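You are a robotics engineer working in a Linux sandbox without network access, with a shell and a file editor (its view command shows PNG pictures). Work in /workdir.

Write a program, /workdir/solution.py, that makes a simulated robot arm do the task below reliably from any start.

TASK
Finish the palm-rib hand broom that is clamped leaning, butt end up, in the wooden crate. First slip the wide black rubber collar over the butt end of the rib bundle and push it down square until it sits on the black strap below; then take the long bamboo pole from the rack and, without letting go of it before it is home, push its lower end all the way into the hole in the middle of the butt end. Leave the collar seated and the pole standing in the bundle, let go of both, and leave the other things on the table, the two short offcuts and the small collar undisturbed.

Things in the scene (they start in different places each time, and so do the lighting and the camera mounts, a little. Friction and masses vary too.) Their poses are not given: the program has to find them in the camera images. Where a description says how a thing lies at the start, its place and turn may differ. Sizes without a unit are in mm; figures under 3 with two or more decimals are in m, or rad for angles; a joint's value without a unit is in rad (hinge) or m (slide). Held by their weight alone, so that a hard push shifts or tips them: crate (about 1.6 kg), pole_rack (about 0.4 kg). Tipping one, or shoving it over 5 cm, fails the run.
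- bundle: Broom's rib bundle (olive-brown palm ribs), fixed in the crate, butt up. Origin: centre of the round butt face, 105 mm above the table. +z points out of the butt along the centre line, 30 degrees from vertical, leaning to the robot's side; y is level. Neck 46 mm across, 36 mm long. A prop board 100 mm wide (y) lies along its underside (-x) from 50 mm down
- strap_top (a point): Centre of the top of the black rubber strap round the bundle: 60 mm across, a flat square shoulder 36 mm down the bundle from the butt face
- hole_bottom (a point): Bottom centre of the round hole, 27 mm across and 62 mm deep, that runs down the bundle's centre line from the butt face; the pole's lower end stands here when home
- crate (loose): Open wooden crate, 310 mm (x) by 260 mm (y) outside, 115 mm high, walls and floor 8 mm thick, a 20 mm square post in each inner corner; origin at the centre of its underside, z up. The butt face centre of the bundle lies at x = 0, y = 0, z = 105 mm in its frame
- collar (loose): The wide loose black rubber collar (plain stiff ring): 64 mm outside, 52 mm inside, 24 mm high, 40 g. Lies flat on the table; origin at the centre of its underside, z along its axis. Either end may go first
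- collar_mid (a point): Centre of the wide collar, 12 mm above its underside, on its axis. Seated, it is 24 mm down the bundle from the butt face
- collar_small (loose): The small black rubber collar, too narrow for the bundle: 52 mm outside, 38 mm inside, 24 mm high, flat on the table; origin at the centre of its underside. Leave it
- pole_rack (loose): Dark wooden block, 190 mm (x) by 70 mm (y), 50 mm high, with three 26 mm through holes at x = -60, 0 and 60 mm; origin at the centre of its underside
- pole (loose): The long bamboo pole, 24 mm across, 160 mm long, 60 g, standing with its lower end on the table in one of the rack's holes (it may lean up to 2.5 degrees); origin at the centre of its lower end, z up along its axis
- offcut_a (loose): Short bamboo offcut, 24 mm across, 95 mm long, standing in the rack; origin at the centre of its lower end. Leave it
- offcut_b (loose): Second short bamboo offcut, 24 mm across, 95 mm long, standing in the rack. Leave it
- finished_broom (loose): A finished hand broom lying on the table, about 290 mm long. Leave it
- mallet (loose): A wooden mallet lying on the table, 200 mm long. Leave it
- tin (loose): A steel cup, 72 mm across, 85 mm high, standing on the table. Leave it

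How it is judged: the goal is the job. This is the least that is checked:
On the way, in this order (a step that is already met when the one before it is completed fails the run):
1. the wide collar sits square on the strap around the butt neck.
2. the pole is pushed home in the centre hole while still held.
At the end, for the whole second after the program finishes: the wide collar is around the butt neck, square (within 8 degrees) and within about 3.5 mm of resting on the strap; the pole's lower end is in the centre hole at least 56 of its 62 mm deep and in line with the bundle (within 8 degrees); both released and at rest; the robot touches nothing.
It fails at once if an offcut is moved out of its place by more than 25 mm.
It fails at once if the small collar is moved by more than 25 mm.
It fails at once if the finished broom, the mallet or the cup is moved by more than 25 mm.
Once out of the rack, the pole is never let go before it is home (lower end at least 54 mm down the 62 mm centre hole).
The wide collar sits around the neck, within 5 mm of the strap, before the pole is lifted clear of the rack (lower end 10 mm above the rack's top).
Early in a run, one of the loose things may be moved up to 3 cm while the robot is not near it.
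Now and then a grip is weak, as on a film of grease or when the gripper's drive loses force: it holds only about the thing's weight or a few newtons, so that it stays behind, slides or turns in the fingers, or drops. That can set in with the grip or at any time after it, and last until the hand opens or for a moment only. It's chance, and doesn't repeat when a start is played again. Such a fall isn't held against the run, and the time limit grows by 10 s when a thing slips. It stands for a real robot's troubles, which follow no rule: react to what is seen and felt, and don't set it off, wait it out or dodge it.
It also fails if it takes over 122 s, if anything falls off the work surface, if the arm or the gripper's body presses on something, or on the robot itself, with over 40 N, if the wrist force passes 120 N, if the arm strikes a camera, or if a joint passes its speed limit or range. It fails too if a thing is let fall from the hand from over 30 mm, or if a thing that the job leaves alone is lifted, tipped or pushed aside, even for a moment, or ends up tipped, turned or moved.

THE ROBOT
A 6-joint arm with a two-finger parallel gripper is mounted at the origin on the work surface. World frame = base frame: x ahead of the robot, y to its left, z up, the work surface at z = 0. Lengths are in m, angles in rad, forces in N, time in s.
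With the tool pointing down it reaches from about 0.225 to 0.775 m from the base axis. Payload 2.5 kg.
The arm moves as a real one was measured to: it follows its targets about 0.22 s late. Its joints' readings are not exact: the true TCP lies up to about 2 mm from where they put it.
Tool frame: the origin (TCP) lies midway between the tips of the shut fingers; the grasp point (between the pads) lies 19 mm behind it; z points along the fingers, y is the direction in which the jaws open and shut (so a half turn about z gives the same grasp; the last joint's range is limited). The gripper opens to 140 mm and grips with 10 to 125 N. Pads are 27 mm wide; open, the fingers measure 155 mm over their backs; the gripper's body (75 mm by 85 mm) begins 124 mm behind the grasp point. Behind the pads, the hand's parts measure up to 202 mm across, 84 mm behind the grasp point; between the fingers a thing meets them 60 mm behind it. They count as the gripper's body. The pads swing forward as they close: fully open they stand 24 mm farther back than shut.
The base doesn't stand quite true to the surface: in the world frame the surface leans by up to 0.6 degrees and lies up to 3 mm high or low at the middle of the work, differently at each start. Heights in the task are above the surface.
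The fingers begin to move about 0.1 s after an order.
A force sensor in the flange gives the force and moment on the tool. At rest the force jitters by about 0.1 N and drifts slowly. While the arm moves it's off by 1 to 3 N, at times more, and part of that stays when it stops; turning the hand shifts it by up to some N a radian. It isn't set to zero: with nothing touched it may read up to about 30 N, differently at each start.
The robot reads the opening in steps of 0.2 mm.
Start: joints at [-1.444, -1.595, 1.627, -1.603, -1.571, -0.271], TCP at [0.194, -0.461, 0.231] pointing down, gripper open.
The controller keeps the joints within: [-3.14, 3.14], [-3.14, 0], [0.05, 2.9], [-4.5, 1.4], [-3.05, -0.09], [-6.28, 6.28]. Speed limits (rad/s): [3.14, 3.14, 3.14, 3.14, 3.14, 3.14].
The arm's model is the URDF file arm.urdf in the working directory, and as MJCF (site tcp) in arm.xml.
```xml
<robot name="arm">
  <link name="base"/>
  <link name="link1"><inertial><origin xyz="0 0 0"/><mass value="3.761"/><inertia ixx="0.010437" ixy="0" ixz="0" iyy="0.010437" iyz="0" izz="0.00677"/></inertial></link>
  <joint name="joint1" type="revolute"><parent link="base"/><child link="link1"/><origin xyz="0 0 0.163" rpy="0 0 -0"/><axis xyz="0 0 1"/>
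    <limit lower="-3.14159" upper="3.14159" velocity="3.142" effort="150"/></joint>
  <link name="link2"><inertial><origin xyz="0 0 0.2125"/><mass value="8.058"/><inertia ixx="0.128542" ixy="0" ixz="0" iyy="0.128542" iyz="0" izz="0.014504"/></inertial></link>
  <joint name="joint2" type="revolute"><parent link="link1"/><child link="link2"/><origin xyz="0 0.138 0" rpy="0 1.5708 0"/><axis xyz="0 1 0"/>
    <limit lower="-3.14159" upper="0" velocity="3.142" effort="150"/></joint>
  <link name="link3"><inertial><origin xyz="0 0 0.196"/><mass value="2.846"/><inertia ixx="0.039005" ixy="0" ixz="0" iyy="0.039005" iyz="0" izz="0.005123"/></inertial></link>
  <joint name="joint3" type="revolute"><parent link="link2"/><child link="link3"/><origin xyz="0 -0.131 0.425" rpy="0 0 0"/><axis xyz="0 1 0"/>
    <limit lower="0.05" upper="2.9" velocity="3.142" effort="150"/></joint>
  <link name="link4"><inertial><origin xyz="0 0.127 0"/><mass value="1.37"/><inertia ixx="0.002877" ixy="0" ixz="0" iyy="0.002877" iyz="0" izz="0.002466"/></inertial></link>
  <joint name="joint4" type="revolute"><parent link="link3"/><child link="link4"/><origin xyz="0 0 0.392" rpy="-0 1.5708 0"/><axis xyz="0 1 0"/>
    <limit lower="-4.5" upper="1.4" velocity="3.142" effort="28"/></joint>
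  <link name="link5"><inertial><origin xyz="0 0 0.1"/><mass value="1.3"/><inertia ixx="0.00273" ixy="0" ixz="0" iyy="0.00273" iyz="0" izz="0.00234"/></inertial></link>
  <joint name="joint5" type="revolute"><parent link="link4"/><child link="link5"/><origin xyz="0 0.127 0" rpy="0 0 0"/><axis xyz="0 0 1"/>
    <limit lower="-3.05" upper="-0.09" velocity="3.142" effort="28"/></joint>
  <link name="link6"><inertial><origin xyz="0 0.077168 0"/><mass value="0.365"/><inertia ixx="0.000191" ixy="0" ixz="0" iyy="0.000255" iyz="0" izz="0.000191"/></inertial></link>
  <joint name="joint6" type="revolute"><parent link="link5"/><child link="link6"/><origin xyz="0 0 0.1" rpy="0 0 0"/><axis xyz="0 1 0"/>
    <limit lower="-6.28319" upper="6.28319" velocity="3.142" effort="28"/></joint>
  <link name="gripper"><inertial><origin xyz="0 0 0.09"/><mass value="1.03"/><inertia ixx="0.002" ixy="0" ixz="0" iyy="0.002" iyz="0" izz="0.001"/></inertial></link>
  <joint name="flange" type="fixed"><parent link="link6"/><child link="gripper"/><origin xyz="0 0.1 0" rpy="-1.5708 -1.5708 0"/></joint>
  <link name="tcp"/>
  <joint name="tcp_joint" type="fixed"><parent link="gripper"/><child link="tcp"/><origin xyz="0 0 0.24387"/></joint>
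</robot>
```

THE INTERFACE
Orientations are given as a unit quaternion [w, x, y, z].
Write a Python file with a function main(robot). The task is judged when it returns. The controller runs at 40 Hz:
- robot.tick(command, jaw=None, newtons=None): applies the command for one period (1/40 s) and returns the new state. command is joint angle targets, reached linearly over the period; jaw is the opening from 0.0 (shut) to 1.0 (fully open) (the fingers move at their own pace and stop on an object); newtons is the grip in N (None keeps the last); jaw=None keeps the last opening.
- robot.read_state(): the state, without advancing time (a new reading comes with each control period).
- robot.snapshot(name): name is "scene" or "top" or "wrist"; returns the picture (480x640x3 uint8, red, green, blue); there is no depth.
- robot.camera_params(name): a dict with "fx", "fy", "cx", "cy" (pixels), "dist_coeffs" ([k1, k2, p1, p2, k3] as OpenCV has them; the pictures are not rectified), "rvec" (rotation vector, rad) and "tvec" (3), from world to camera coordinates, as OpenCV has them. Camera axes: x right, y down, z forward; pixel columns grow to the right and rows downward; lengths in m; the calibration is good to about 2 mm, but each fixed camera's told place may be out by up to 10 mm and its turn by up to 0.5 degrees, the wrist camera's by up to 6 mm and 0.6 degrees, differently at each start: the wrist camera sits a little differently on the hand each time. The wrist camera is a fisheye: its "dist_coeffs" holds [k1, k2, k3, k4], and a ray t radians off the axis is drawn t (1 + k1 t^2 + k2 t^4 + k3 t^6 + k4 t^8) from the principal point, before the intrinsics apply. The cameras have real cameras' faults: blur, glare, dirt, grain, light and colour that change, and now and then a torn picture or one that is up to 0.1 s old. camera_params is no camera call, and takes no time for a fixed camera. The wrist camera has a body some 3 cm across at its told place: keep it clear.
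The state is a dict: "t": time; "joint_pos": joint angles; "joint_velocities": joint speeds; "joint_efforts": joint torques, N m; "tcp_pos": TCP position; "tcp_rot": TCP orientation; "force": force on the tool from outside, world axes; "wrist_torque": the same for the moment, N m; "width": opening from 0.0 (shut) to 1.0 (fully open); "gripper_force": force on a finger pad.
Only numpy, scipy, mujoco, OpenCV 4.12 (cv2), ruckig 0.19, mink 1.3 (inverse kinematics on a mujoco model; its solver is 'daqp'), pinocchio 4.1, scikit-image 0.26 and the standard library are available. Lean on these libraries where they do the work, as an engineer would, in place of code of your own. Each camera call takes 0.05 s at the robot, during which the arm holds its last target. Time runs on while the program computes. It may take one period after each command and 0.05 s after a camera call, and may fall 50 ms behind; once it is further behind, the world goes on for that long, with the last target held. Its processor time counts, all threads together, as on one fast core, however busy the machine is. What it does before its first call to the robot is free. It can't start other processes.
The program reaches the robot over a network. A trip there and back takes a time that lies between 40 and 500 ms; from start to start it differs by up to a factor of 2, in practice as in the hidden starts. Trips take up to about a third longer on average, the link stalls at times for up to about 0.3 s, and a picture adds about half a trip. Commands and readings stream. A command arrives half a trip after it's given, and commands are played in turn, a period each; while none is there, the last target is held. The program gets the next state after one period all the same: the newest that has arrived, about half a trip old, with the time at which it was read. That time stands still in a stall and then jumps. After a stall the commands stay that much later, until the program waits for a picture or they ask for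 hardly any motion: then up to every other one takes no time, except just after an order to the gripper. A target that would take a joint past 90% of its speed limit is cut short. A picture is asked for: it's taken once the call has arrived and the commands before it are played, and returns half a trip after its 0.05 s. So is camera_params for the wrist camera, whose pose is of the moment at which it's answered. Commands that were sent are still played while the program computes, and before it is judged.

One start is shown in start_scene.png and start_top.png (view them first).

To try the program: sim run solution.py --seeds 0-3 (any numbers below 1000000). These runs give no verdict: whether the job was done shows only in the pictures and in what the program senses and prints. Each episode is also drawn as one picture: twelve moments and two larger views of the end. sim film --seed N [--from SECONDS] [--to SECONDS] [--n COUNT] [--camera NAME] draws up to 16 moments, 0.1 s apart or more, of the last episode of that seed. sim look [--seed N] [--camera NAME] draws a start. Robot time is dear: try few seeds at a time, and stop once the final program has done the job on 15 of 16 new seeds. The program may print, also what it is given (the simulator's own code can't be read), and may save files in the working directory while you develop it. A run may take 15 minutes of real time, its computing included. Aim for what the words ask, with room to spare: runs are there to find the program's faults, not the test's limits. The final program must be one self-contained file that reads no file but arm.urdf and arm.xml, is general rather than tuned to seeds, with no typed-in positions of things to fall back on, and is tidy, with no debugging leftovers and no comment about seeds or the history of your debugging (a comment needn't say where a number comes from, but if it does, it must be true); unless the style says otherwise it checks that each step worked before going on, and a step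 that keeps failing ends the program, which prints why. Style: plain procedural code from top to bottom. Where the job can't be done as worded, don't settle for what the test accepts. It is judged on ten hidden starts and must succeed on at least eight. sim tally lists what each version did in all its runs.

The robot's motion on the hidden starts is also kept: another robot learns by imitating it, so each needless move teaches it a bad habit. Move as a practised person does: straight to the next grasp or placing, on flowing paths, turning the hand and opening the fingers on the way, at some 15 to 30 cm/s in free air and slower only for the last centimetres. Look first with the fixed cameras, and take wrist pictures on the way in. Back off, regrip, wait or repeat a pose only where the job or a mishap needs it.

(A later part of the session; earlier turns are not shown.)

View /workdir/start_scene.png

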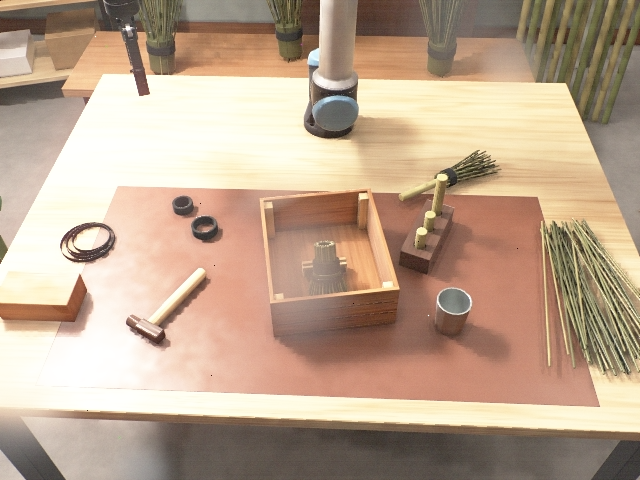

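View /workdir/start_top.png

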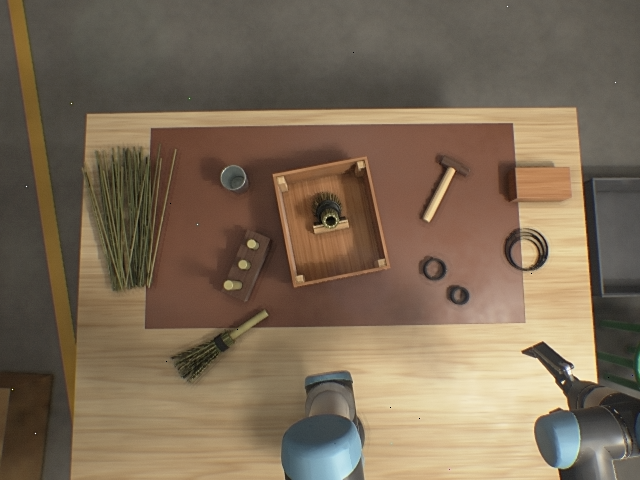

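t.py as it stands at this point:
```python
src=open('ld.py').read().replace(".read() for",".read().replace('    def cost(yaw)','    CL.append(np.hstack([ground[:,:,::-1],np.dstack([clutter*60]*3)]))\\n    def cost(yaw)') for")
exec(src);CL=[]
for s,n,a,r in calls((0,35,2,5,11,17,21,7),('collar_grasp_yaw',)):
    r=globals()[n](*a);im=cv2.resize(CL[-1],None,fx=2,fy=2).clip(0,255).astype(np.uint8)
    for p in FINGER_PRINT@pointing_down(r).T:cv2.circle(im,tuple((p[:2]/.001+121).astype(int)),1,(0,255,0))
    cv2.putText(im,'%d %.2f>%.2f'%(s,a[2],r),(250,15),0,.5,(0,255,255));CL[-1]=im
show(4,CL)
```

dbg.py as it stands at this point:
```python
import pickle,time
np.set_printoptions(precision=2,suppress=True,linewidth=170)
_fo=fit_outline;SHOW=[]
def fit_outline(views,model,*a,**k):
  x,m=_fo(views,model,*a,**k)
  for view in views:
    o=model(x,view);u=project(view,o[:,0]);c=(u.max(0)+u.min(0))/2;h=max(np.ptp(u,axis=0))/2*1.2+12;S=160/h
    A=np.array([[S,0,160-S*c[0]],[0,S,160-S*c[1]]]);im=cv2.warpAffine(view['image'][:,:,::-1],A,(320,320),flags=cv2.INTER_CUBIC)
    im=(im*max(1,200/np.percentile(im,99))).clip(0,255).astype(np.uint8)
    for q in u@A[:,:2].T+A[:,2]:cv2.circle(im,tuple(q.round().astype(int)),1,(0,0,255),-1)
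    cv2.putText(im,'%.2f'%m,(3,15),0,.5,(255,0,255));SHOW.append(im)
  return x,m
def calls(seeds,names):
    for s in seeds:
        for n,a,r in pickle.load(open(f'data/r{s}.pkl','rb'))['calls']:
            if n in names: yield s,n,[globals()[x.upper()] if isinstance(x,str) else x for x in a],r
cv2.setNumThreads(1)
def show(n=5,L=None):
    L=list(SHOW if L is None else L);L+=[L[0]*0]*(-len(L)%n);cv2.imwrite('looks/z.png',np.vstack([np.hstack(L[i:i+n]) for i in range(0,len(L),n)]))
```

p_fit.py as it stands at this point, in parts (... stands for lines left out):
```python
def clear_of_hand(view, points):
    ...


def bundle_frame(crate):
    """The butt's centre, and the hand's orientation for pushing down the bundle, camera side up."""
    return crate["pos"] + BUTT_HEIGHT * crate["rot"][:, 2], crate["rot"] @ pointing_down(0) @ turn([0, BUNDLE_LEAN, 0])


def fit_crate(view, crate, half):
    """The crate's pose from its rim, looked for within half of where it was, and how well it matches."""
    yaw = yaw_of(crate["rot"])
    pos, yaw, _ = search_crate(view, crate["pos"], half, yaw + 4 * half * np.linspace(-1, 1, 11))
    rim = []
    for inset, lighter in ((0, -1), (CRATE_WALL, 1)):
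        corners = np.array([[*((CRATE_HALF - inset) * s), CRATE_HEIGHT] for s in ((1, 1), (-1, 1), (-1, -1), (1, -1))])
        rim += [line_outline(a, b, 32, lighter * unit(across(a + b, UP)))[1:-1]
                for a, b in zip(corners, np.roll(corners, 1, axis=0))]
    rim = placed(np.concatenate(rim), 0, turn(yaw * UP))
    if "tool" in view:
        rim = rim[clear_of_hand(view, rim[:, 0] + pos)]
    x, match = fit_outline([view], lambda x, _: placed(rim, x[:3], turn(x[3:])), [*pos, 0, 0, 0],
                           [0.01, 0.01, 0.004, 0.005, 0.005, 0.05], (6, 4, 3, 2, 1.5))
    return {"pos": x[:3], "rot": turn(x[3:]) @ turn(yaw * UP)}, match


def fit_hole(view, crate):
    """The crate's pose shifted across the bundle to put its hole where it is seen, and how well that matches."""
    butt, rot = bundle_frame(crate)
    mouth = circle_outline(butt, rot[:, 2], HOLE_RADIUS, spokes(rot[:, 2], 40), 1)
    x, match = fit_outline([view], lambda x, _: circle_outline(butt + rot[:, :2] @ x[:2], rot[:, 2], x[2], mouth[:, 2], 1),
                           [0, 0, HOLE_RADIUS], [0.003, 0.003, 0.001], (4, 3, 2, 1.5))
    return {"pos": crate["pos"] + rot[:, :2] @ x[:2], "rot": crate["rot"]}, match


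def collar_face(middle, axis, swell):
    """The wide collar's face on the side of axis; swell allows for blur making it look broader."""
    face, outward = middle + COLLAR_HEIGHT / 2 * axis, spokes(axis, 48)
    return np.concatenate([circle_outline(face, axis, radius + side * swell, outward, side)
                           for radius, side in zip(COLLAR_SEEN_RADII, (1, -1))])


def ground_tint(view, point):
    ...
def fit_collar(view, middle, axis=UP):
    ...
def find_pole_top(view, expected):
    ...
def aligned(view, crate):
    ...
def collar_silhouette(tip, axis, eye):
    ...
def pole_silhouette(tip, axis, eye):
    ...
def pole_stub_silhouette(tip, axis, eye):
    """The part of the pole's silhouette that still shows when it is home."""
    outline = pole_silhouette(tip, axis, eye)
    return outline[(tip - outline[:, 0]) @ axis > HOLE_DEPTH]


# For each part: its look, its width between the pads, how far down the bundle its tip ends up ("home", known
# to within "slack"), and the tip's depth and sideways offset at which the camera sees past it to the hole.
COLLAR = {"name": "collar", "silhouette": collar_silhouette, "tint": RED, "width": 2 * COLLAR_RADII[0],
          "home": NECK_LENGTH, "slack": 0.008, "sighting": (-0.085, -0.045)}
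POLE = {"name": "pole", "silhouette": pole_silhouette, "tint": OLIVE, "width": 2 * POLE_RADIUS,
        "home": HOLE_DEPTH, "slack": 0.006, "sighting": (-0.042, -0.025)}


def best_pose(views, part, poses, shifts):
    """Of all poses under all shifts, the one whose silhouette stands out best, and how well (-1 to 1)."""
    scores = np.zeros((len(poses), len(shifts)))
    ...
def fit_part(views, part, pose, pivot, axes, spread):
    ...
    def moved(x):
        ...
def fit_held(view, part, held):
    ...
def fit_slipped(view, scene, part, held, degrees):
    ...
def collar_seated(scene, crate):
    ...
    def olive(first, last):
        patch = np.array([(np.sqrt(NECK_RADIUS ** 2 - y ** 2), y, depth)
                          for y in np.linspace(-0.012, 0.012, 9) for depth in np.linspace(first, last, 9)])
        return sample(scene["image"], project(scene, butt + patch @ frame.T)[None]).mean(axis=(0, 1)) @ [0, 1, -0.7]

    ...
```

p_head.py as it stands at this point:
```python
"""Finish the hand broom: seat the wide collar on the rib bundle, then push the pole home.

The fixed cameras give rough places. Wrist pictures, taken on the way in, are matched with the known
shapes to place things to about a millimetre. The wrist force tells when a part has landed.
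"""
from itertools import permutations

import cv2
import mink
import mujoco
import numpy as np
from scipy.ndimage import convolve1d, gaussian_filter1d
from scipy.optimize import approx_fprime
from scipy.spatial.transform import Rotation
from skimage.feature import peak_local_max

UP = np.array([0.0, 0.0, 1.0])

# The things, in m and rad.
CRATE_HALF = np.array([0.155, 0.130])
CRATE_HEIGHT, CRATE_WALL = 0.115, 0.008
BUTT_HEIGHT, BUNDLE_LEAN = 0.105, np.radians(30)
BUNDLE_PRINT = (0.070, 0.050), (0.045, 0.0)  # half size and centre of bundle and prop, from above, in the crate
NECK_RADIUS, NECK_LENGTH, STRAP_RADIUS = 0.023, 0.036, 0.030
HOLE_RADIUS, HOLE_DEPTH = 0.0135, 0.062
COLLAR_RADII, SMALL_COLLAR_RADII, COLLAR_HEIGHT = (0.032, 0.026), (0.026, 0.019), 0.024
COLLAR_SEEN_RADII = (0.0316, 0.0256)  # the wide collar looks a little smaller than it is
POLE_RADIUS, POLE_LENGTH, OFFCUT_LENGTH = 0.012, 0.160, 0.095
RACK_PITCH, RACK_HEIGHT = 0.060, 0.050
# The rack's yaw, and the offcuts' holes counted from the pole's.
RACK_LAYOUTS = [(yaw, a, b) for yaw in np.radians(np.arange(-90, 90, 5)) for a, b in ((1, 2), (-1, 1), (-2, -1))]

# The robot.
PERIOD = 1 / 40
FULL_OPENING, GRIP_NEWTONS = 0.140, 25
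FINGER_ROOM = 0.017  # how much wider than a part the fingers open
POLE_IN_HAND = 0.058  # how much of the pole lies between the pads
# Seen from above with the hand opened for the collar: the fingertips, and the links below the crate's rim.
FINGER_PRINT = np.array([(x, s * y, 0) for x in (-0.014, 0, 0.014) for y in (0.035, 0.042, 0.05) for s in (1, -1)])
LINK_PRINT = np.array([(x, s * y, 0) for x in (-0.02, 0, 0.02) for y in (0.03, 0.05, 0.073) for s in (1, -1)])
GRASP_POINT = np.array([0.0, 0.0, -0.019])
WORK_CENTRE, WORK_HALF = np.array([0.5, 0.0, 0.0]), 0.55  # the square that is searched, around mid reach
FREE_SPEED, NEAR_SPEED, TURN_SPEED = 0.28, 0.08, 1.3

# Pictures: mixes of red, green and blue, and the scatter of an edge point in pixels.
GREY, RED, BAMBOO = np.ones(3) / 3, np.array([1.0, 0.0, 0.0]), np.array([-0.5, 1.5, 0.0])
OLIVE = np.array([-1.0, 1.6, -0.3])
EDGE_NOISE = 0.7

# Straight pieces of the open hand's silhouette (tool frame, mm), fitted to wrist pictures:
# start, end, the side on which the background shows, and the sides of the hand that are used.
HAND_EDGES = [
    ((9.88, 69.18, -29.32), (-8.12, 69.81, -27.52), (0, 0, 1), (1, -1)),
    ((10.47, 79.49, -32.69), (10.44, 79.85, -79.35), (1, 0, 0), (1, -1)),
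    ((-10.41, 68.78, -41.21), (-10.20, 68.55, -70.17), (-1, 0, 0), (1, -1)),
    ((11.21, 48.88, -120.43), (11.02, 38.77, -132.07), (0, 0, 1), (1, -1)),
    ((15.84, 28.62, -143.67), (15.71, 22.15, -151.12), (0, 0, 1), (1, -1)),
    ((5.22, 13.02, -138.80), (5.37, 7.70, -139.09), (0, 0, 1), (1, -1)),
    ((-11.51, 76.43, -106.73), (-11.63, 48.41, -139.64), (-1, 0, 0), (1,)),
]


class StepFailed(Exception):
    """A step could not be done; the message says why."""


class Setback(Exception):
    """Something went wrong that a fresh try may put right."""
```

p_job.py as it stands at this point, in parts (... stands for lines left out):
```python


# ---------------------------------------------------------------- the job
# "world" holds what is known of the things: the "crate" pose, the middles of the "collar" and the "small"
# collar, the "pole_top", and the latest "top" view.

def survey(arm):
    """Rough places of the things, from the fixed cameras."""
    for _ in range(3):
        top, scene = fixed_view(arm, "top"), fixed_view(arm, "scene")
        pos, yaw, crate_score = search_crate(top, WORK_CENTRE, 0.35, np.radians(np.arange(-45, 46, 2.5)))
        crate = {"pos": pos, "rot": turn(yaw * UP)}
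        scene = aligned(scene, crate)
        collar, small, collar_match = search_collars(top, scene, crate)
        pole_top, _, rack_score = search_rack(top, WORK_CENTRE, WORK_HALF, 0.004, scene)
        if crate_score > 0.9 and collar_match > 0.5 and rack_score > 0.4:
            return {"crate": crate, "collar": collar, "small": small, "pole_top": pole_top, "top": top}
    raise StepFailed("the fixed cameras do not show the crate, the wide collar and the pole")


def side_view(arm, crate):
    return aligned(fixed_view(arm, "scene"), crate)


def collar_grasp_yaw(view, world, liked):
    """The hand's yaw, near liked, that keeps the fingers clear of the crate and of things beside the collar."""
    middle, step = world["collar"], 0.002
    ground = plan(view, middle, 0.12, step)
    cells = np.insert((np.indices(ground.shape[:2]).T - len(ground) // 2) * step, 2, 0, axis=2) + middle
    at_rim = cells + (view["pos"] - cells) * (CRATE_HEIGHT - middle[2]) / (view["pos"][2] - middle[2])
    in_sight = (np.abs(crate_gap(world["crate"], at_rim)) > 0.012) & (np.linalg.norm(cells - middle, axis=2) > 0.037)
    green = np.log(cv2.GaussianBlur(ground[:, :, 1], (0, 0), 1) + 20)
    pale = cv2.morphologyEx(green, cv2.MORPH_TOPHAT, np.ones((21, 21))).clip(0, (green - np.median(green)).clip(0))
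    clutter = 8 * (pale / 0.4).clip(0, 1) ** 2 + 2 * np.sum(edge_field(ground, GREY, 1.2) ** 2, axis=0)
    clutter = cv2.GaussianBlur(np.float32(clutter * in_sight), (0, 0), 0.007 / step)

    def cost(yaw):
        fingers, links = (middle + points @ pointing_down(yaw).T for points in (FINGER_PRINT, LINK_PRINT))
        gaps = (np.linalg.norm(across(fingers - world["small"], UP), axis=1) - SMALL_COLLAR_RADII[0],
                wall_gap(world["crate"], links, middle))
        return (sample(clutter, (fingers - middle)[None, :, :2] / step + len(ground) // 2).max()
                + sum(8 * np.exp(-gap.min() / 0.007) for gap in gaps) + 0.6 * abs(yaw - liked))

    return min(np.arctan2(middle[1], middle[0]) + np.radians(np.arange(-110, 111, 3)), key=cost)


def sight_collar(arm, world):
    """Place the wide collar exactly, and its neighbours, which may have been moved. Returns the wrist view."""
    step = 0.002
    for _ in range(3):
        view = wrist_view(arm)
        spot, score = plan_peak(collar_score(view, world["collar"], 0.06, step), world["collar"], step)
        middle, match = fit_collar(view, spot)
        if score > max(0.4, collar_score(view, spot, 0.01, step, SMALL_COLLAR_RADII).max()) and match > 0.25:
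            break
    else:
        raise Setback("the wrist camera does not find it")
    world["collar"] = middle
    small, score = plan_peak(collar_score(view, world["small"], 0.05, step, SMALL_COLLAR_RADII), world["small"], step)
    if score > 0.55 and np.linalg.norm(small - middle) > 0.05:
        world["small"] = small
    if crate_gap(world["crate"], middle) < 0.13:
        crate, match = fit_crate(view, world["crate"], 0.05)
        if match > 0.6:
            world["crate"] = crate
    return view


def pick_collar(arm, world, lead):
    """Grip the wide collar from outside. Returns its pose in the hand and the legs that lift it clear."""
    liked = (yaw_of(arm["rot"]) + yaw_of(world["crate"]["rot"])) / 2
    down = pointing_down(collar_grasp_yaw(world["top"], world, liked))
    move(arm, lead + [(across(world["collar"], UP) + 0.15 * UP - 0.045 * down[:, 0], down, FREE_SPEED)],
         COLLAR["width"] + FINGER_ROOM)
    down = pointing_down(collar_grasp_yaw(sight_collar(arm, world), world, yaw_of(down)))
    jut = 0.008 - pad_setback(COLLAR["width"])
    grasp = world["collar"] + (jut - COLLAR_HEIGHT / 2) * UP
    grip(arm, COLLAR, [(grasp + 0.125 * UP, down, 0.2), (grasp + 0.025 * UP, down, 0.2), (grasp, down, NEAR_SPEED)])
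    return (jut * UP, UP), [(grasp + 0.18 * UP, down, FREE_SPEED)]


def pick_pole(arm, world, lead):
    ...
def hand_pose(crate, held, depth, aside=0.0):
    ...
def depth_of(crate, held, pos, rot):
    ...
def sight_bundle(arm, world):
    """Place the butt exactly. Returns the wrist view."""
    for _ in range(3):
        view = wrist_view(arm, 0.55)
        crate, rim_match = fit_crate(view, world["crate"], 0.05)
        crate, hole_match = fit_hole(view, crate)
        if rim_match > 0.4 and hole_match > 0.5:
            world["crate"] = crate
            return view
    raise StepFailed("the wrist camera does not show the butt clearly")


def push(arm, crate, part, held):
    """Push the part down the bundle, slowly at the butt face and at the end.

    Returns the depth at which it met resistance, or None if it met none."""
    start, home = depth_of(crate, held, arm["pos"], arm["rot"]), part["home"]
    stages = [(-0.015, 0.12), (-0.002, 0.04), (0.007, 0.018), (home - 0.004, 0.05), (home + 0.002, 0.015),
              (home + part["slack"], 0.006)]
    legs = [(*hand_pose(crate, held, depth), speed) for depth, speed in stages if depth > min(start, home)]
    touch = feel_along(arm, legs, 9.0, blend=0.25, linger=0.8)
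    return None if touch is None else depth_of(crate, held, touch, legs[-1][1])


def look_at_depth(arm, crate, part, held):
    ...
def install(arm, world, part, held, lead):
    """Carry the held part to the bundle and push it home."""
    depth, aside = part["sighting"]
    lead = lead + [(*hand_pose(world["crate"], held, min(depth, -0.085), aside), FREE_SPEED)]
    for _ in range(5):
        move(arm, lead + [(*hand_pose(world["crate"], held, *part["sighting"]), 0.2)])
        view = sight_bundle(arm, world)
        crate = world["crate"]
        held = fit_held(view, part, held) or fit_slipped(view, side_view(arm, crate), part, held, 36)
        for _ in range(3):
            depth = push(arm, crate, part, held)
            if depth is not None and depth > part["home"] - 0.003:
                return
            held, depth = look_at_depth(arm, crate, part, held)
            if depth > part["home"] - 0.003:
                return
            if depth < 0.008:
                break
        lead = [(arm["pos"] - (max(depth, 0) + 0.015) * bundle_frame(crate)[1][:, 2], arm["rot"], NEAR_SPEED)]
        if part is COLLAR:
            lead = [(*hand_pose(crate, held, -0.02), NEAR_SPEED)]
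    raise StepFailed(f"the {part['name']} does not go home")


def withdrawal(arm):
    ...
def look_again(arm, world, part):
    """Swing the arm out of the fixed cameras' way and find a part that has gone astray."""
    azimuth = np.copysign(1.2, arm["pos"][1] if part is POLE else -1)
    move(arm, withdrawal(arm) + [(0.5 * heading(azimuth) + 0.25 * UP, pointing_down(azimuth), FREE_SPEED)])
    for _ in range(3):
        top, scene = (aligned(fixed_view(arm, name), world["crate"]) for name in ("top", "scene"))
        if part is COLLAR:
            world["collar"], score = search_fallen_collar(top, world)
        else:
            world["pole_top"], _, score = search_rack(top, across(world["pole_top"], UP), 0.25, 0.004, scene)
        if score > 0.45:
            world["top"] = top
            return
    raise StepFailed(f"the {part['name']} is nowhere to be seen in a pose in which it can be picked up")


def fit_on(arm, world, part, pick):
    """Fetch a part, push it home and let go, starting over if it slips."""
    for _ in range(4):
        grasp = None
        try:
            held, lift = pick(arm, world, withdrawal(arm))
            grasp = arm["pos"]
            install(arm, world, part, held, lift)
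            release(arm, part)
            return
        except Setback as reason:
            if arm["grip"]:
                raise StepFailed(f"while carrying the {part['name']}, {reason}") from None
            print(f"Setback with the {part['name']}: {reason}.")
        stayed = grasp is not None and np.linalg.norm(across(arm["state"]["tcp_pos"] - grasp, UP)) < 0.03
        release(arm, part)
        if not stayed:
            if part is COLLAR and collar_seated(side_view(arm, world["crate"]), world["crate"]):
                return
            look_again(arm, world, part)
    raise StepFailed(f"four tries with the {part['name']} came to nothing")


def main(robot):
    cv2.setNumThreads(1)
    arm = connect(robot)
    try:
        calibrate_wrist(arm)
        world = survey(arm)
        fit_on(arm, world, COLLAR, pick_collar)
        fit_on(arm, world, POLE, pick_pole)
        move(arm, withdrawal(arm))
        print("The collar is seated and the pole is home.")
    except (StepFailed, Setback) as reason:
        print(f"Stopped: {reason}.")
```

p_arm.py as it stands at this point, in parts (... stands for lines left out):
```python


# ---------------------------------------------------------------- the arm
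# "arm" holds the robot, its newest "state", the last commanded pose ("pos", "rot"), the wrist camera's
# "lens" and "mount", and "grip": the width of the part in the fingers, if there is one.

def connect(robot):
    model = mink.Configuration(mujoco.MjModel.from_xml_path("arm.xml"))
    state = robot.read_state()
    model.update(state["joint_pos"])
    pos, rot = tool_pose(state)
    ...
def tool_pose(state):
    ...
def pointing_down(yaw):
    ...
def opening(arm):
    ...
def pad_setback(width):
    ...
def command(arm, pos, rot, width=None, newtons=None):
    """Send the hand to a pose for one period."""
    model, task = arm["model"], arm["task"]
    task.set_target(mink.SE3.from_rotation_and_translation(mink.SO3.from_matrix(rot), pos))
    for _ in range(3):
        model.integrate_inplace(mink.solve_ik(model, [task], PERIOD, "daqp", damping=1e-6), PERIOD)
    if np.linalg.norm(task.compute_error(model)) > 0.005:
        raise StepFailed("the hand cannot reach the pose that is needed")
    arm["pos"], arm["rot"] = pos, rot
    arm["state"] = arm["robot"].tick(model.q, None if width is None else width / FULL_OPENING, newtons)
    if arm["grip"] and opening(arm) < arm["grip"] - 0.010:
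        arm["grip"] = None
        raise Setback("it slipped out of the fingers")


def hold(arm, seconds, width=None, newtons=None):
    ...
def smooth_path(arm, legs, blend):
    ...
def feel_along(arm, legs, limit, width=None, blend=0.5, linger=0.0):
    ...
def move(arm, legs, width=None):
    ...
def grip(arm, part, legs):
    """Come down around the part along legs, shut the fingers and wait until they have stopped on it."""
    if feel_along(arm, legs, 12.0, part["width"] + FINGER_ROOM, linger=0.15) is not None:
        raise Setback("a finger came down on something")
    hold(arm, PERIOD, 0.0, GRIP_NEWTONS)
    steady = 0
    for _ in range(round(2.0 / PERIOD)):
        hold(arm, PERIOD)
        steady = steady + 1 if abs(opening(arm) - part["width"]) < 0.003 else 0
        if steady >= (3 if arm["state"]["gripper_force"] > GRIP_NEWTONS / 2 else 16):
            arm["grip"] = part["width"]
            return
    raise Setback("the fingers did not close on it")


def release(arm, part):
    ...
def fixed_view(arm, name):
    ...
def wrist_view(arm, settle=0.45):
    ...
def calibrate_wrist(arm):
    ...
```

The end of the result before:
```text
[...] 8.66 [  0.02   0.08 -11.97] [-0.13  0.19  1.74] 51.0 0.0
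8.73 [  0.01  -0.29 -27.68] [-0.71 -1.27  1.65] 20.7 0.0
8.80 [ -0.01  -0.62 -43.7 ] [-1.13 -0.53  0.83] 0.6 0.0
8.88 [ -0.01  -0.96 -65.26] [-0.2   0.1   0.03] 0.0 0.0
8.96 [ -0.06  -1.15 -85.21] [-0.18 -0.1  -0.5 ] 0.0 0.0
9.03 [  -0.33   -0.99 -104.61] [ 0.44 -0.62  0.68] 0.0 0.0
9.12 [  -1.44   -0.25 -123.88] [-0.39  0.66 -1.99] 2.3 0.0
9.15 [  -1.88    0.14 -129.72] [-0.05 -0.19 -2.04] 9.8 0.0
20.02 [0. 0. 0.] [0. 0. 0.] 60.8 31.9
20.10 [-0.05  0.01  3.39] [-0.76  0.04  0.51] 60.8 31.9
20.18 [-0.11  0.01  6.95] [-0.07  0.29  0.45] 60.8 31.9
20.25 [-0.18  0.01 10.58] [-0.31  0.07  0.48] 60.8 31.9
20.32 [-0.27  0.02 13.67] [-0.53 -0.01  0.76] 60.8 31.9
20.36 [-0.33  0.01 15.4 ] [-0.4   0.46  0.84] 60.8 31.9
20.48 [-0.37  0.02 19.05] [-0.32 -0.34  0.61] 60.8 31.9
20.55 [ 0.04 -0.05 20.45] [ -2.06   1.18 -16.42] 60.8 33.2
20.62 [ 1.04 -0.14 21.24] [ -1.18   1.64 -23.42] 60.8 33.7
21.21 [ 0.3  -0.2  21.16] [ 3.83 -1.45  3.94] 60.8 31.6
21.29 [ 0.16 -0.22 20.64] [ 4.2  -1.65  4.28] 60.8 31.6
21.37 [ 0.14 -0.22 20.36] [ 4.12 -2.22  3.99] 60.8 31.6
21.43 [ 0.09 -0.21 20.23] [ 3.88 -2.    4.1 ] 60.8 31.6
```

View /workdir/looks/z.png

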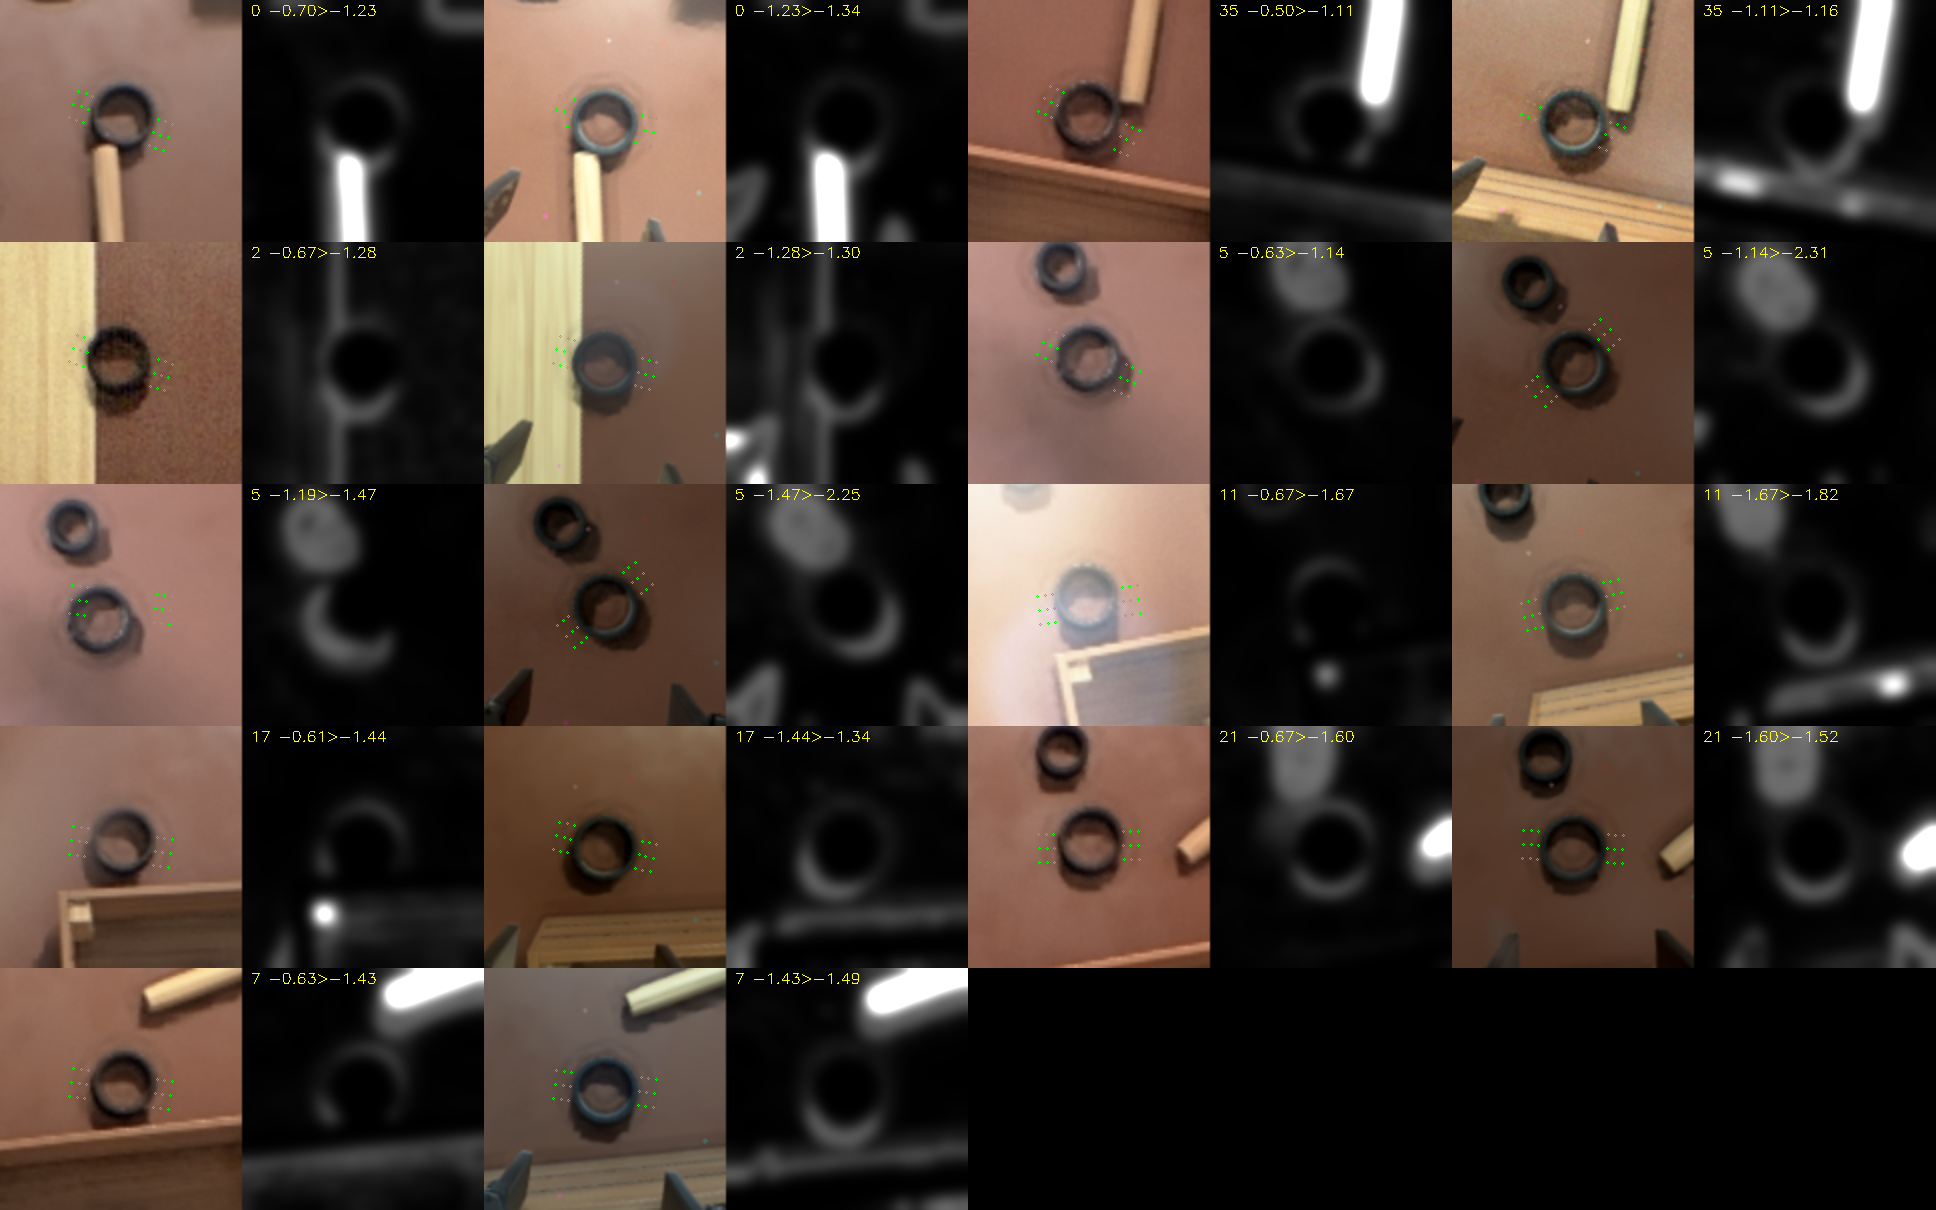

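```bash
cd /workdir; cat > t.py <<'E'
exec(open('ld.py').read())
for s,n,a,r in calls((5,11,2),('fit_crate','fit_hole','fit_held')):
    if 'tool' in a[0] and a[0]['tool'][1][2,2]>-.95: globals()[n](*a)
show(6)
E
python t.py; cat > lat.py <<'E'
exec(open('ld.py').read());import sys
for s in sys.argv[1:]:
    L=pickle.load(open(f'data/r{s}.pkl','rb'));o=[]
    for n,a,r in L['calls']:
        if n=='push':
            part=globals()[a[2].upper()];b,R=bundle_frame(a[1])
            T=[t for t in L['ticks'] if abs(t['width']*.14-part['width'])<.005 and np.linalg.norm(across(t['tcp_pos']-b,R[:,2]))<.01]
            d=np.array([depth_of(a[1],a[3],*tool_pose(t)) for t in T]);F=np.array([t['force']@R for t in T])
            F=F-F[(d>-.012)&(d<-.003)].mean(0);m=F[(d>0)&(d<part['home']-.006)];o+=[a[2],m.mean(0),abs(m).max(0)]
    print(s,*o)
E
python lat.py 2 5 11 17 21 27
```

View /workdir/looks/z.png

```text
2 collar [ 0.03  0.16 -0.5 ] [0.55 0.89 1.36] pole [-0.01 -0.05 -0.08] [0.89 0.81 0.78]
5 collar [-0.16 -0.03 -0.17] [1.05 0.61 0.86] pole [ 0.24 -0.3  -0.13] [0.87 1.21 0.83]
11 collar [-0.25  0.06 -0.08] [1.05 0.66 0.82] pole [-0.06 -0.47  0.03] [0.53 1.13 0.7 ]
17 collar [-0.09 -0.06 -0.33] [0.85 0.77 1.08] pole [ 0.08 -0.26 -0.26] [0.98 1.17 0.77]
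21 collar [-0.02  0.03  0.23] [0.95 0.81 0.67] pole [ 0.22 -0.17 -0.17] [0.84 0.78 0.87]
27 collar [ 0.02 -0.22  0.32] [1.12 0.86 1.08] pole [-0.33  0.51 -0.05] [0.94 1.26 0.65]
```

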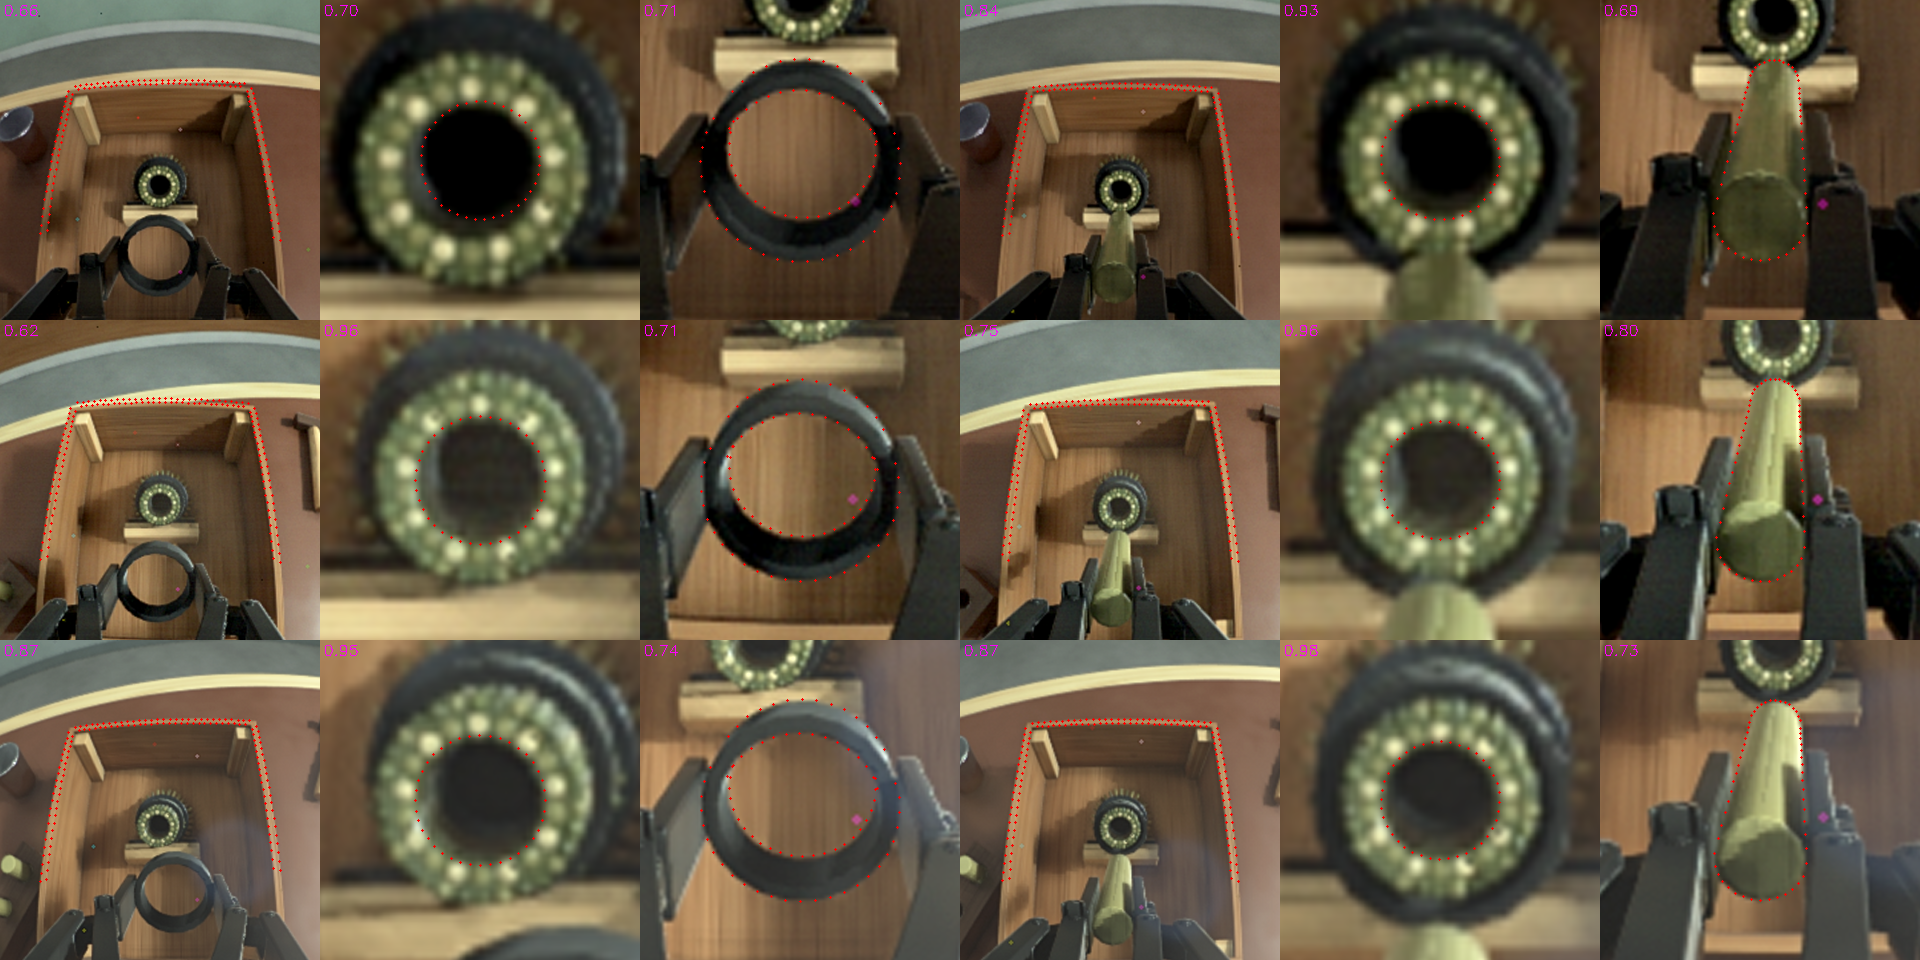

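```bash
cd /workdir; python - <<'E'
s=open('p_fit.py').read()
s=s.replace("for inset, lighter in ((0, -1), (CRATE_WALL, 1)):","for inset, lighter in ((0, 0), (CRATE_WALL, 1)):")
a=s.index('    mouth = circle');b=s.index('    return {"pos": crate["pos"] + rot[:, :2]')
s=s[:a]+'''    outward = spokes(rot[:, 2], 40)
    x, match = fit_outline([view], lambda x, _: circle_outline(butt + rot[:, :2] @ x[:2], rot[:, 2], x[2], outward, 1),
                           [0, 0, HOLE_RADIUS], [0.003, 0.003, 0.0003], (4, 3, 2, 1.5), RIBS)
'''+s[b:]
s=s.replace("@ [0, 1, -0.7]","@ RIBS").replace("(-0.042, -0.025)","(-0.042, -0.0285)").replace("(6, 4, 3, 2, 1.5))","(4, 3, 2, 2, 1.5))")
open('p_fit.py','w').write(s)
s=open('p_head.py').read()
s=s.replace("OLIVE = np.array([-1.0, 1.6, -0.3])","OLIVE, RIBS = np.array([-1.0, 1.6, -0.3]), np.array([0.0, 1.5, -1.0])")
open('p_head.py','w').write(s)
E
cat > t.py <<'E'
exec(open('ld.py').read());import sys
for s,n,a,r in calls(sys.argv[1:],('fit_crate',)):
    if 'tool' in a[0] and a[0]['tool'][1][2,2]>-.95:
        c,m=fit_crate(*a);h,m2=fit_hole(a[0],c);R=bundle_frame(c)[1];print(s,r[0]['pos']*1e3,c['pos']*1e3,(h['pos']-c['pos'])@R*1e3,np.array([m,m2]))
E
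python t.py 0 1 7 35 2 5 11 17 21 27
```

```text
0 [568.03  61.47   4.01] [559.65  63.05   4.1 ] [8.44 0.05 0.  ] [0.58 0.95]
0 [567.71  60.23   3.73] [577.52  63.03  -6.72] [-4.13  4.4  -0.  ] [0.65 0.94]
1 [554.88 -74.48  -0.7 ] [554.88 -74.5   -0.72] [ 0.98 -0.33  0.  ] [0.86 0.95]
1 [554.51 -75.28  -0.9 ] [554.5  -75.3   -0.91] [ 1.38 -0.21 -0.  ] [0.8  0.97]
7 [616.46 -54.37   1.66] [616.65 -54.38   1.67] [ 0.4  -0.09  0.  ] [0.89 0.96]
7 [617.   -55.1    1.88] [617.04 -55.06   1.88] [ 0.29 -0.11  0.  ] [0.9  0.97]
35 [602.07  54.01   0.66] [609.51  60.63  -8.25] [-4.15  3.53  0.  ] [0.7  0.91]
35 [602.08  53.55   0.91] [610.25  59.61  -9.48] [-4.14  4.12 -0.  ] [0.7  0.96]
2 [548.87  24.95   0.17] [558.43  28.56  -8.82] [-4.83  3.72 -0.  ] [0.74 0.89]
2 [552.03  23.68   0.37] [561.88  26.56 -10.27] [-4.6   4.01  0.  ] [0.73 0.93]
5 [631.97 118.28   0.53] [623.26 119.1    0.54] [ 0.31 -0.13  0.  ] [0.88 0.97]
5 [627.43 117.74   0.41] [627.58 117.83   0.4 ] [ 0.22 -0.08 -0.  ] [0.86 0.97]
11 [644.74 -35.32  -1.52] [647.42 -31.78 -10.24] [-4.13  3.83  0.  ] [0.7 0.9]
11 [641.79 -36.09  -1.36] [641.75 -36.08  -1.29] [ 0.22 -0.27 -0.  ] [0.85 0.96]
17 [565.42 -81.89   0.53] [565.41 -81.89   0.54] [-0.04 -0.31  0.  ] [0.89 0.96]
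17 [568.45 -82.94   0.37] [578.36 -78.88 -10.48] [-4.68  3.99  0.  ] [0.77 0.91]
21 [689.95 -46.04   1.33] [681.95 -44.77   1.41] [ 7.73 -0.64  0.  ] [0.74 0.96]
21 [692.38 -47.04   1.02] [684.59 -45.75   1.07] [ 8.07 -0.46 -0.  ] [0.74 0.97]
27 [676.94  75.69   4.95] [678.26  79.87  -3.71] [2.36 4.15 0.  ] [0.53 0.9 ]
27 [679.94  74.65   4.92] [689.06  78.33  -5.44] [-4.31  4.19  0.  ] [0.72 0.93]
```

```bash
cd /workdir; python - <<'E'
s=open('p_fit.py').read()
a=s.index('def fit_crate');b=s.index('def collar_face')
s=s[:a]+'''def fit_rim(view, crate, reaches, outside):
    """Refine the crate's pose on its rim; outside is -1 to ask for darker ground beyond the rim, 0 to take any."""
    rim, quadrants = [], np.array([(1, 1), (-1, 1), (-1, -1), (1, -1)])
    for inset, lighter in ((0, outside), (CRATE_WALL, 1)):
        corners = np.insert((CRATE_HALF - inset) * quadrants, 2, CRATE_HEIGHT, axis=1)
        rim += [line_outline(a, b, 32, lighter * unit(across(a + b, UP)))[1:-1]
                for a, b in zip(corners, np.roll(corners, 1, axis=0))]
    level = turn(yaw_of(crate["rot"]) * UP)
    rim = placed(np.concatenate(rim), 0, level)
    if "tool" in view:
        rim = rim[clear_of_hand(view, rim[:, 0] + crate["pos"])]
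    if len(rim) < 80:
        return crate, 0.0
    x, match = fit_outline([view], lambda x, _: placed(rim, x[:3], turn(x[3:])), [*crate["pos"], 0, 0, 0],
                           [0.01, 0.01, 0.004, 0.005, 0.005, 0.05], reaches)
    return {"pos": x[:3], "rot": turn(x[3:]) @ level}, match


def fit_crate(view, crate, half):
    """The crate's pose, looked for within half of where it was, and how well its rim matches."""
    pos, yaw, _ = search_crate(view, crate["pos"], half, yaw_of(crate["rot"]) + np.linspace(-0.2, 0.2, 11))
    return fit_rim(view, {"pos": pos, "rot": turn(yaw * UP)}, (7, 5, 3, 2, 1.5), -1)


def fit_hole(view, crate, reaches):
    """The crate's pose slid over the table to put the hole where it is seen, and how well that matches."""
    butt, frame = bundle_frame(crate)
    axis, level = frame[:, 2], crate["rot"][:, :2]
    x, match = fit_outline([view], lambda x, _: circle_outline(butt + level @ x[:2], axis, x[2], spokes(axis, 40), 1),
                           [0, 0, HOLE_RADIUS], [0.005, 0.005, 0.0003], reaches, RIBS)
    return {"pos": crate["pos"] + level @ x[:2], "rot": crate["rot"]}, match


'''+s[b:]
open('p_fit.py','w').write(s)
s=open('p_job.py').read()
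s=s.replace('''        crate, rim_match = fit_crate(view, world["crate"], 0.05)
        crate, hole_match = fit_hole(view, crate)
''','''        crate, _ = fit_crate(view, world["crate"], 0.06)
        crate, _ = fit_hole(view, crate, (7, 5, 3, 2))
        crate, rim_match = fit_rim(view, crate, (2, 2, 1.5), 0)
        crate, hole_match = fit_hole(view, crate, (2, 1.5))
''')
s=s.replace('''    clutter = 8 * (pale / 0.4).clip(0, 1) ** 2 + 2 * np.sum(edge_field(ground, GREY, 1.2) ** 2, axis=0)
''','''    unshaded = np.maximum(ground, 0.9 * np.median(ground, axis=(0, 1)))
    edges = sum(w * np.sum(edge_field(image, GREY, 1.2) ** 2, axis=0) for w, image in ((0.4, ground), (1, unshaded)))
    clutter = 8 * (pale / 0.4).clip(0, 1) ** 2 + edges
''')
s=s.replace('''(home + 0.002, 0.015),
              (home + part["slack"], 0.006)]''','''(home + 0.0005, 0.01),
              (home + part["slack"], 0.004)]''').replace("legs, 9.0,","legs, 7.5,")
s=s.replace('''    world["collar"] = middle
''','''    world["collar"], world["view"] = middle, view
''').replace('''"top": top''','''"view": top''').replace('world["top"]','world["view"]').replace('the latest "top" view','the "view" in which the collar was last seen')
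s=s.replace(" which may have been moved. Returns the wrist view."," which may have been moved.").replace('''            world["crate"] = crate
    return view


def pick_collar''','''            world["crate"] = crate


def pick_collar''').replace('''    down = pointing_down(collar_grasp_yaw(sight_collar(arm, world), world''','''    sight_collar(arm, world)
    down = pointing_down(collar_grasp_yaw(world''').replace('collar_grasp_yaw(world["view"], world','collar_grasp_yaw(world').replace('def collar_grasp_yaw(view, world','def collar_grasp_yaw(world').replace('middle, step = world["collar"], 0.002','view, middle, step = world["view"], world["collar"], 0.002')
a=s.index('def fit_on');b=s.index('def main')
s=s[:a]+'''def fit_on(arm, world, part, pick):
    """Fetch a part, push it home and let go, starting over if the grip fails."""
    in_place = False
    for _ in range(5):
        arm["gripped_at"] = None
        try:
            if in_place:
                grip(arm, part, [])
            else:
                held, lift = pick(arm, world, withdrawal(arm))
            install(arm, world, part, held, lift)
            release(arm, part)
            return
        except Setback as reason:
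            if arm["grip"]:
                raise StepFailed(f"while carrying the {part['name']}, {reason}") from None
            print(f"Setback with the {part['name']}: {reason}.")
        grasp = arm["gripped_at"]
        in_place = grasp is not None and np.linalg.norm(arm["pos"] - grasp) < FIRST_LIFT
        stayed = grasp is not None and np.linalg.norm(across(arm["state"]["tcp_pos"] - grasp, UP)) < 0.03
        if in_place:
            feel_along(arm, [(grasp, arm["rot"], NEAR_SPEED)], 15.0, linger=0.3)
        release(arm, part)
        if not stayed:
            if part is COLLAR and collar_seated(side_view(arm, world["crate"]), world["crate"]):
                return
            look_again(arm, world, part)
    raise StepFailed(f"five tries with the {part['name']} came to nothing")


'''+s[b:]
s=s.replace('''        lead = [(arm["pos"] - (max(depth, 0) + 0.015) * bundle_frame(crate)[1][:, 2], arm["rot"], NEAR_SPEED)]
        if part is COLLAR:
            lead = [(*hand_pose(crate, held, -0.02), NEAR_SPEED)]
''','''        back = max(0, depth_of(crate, held, arm["pos"], arm["rot"]) + 0.02)
        lead = [(arm["pos"] - back * bundle_frame(crate)[1][:, 2], arm["rot"], NEAR_SPEED)]
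''')
open('p_job.py','w').write(s)
s=open('p_arm.py').read()
a=s.index('    if arm["grip"] and opening');b=s.index('def hold(')
s=s[:a]+'''    if arm["grip"]:
        watch_grip(arm)


def watch_grip(arm):
    """Break off if the part is gone, or if the pads go slack while it can still be set back down."""
    gone = opening(arm) < arm["grip"] - 0.012
    slack = arm["state"]["gripper_force"] < 4 and np.linalg.norm(arm["pos"] - arm["gripped_at"]) < FIRST_LIFT
    if gone or slack:
        arm["grip"] = None
        raise Setback("it slipped out of the fingers" if gone else "the grip went slack")


'''+s[b:]
s=s.replace('''abs(opening(arm) - part["width"]) < 0.003 else 0''','''-0.006 < opening(arm) - part["width"] < 0.003 else 0''')
s=s.replace('''            arm["grip"] = part["width"]''','''            arm["grip"], arm["gripped_at"] = part["width"], arm["pos"]''')
s=s.replace('''and "grip": the width of the part in the fingers, if there is one.''','''"grip" (the width of the part in the fingers, if any) and where that was "gripped_at".''')
open('p_arm.py','w').write(s)
s=open('p_head.py').read()
s=s.replace("POLE_IN_HAND =","FIRST_LIFT = 0.025  # up to this height a part can simply be set back down\nPOLE_IN_HAND =")
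open('p_head.py','w').write(s)
E
cat > t.py <<'E'
exec(open('ld.py').read());import sys
for s,n,a,r in calls(sys.argv[1:],('fit_crate',)):
    if 'tool' in a[0] and a[0]['tool'][1][2,2]>-.95:
        v=a[0];c,m=fit_crate(*a);c,_=fit_hole(v,c,(7,5,3,2));c,m=fit_rim(v,c,(2,2,1.5),0);h,m2=fit_hole(v,c,(2,1.5));R=bundle_frame(c)[1];print(s,r[0]['pos']*1e3,h['pos']*1e3,(h['pos']-c['pos'])@R*1e3,np.array([m,m2]))
E
python t.py 0 1 7 35 2 5 11 17 21 27
```

```text
0 [568.03  61.47   4.01] [568.78  60.88   4.07] [0.76 0.46 0.44] [0.69 0.95]
0 [567.71  60.23   3.73] [568.18  60.09   3.73] [0.43 0.05 0.25] [0.78 0.96]
1 [554.88 -74.48  -0.7 ] [555.89 -73.93  -0.75] [ 0.95 -0.36  0.55] [0.86 0.94]
1 [554.51 -75.28  -0.9 ] [555.95 -74.77  -0.95] [ 1.29 -0.24  0.75] [0.8  0.97]
7 [616.46 -54.37   1.66] [617.13 -54.33   1.66] [ 0.41 -0.1   0.24] [0.89 0.96]
7 [617.   -55.1    1.88] [617.35 -54.98   1.88] [ 0.27 -0.12  0.16] [0.9  0.97]
35 [602.07  54.01   0.66] [602.53  54.46   0.64] [ 0.44 -0.4   0.25] [0.84 0.93]
35 [602.08  53.55   0.91] [602.58  53.61   0.93] [0.46 0.04 0.27] [0.84 0.97]
2 [548.87  24.95   0.17] [548.57  25.23   0.19] [-0.27 -0.23 -0.15] [0.87 0.95]
2 [552.03  23.68   0.37] [551.96  23.78   0.38] [-0.06 -0.09 -0.04] [0.87 0.97]
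5 [631.97 118.28   0.53] [623.6  119.2    0.55] [ 0.29 -0.13  0.17] [0.87 0.97]
5 [627.43 117.74   0.41] [627.79 117.89   0.44] [ 0.21 -0.08  0.12] [0.86 0.97]
11 [644.74 -35.32  -1.52] [637.98 -34.39  -1.31] [ 0.28 -0.22  0.16] [0.85 0.95]
11 [641.79 -36.09  -1.36] [641.98 -35.85  -1.23] [ 0.2  -0.26  0.12] [0.85 0.96]
17 [565.42 -81.89   0.53] [565.38 -81.57   0.52] [-0.05 -0.32 -0.03] [0.89 0.96]
17 [568.45 -82.94   0.37] [568.29 -82.79   0.36] [-0.14 -0.14 -0.08] [0.89 0.96]
21 [689.95 -46.04   1.33] [690.69 -45.68   1.38] [ 0.73 -0.47  0.42] [0.91 0.95]
21 [692.38 -47.04   1.02] [693.34 -46.78   1.03] [ 0.79 -0.5   0.46] [0.93 0.96]
27 [676.94  75.69   4.95] [676.72  75.72   5.05] [0.09 0.08 0.05] [0.83 0.94]
27 [679.94  74.65   4.92] [679.78  74.5    4.97] [0.19 0.1  0.11] [0.85 0.96]
```

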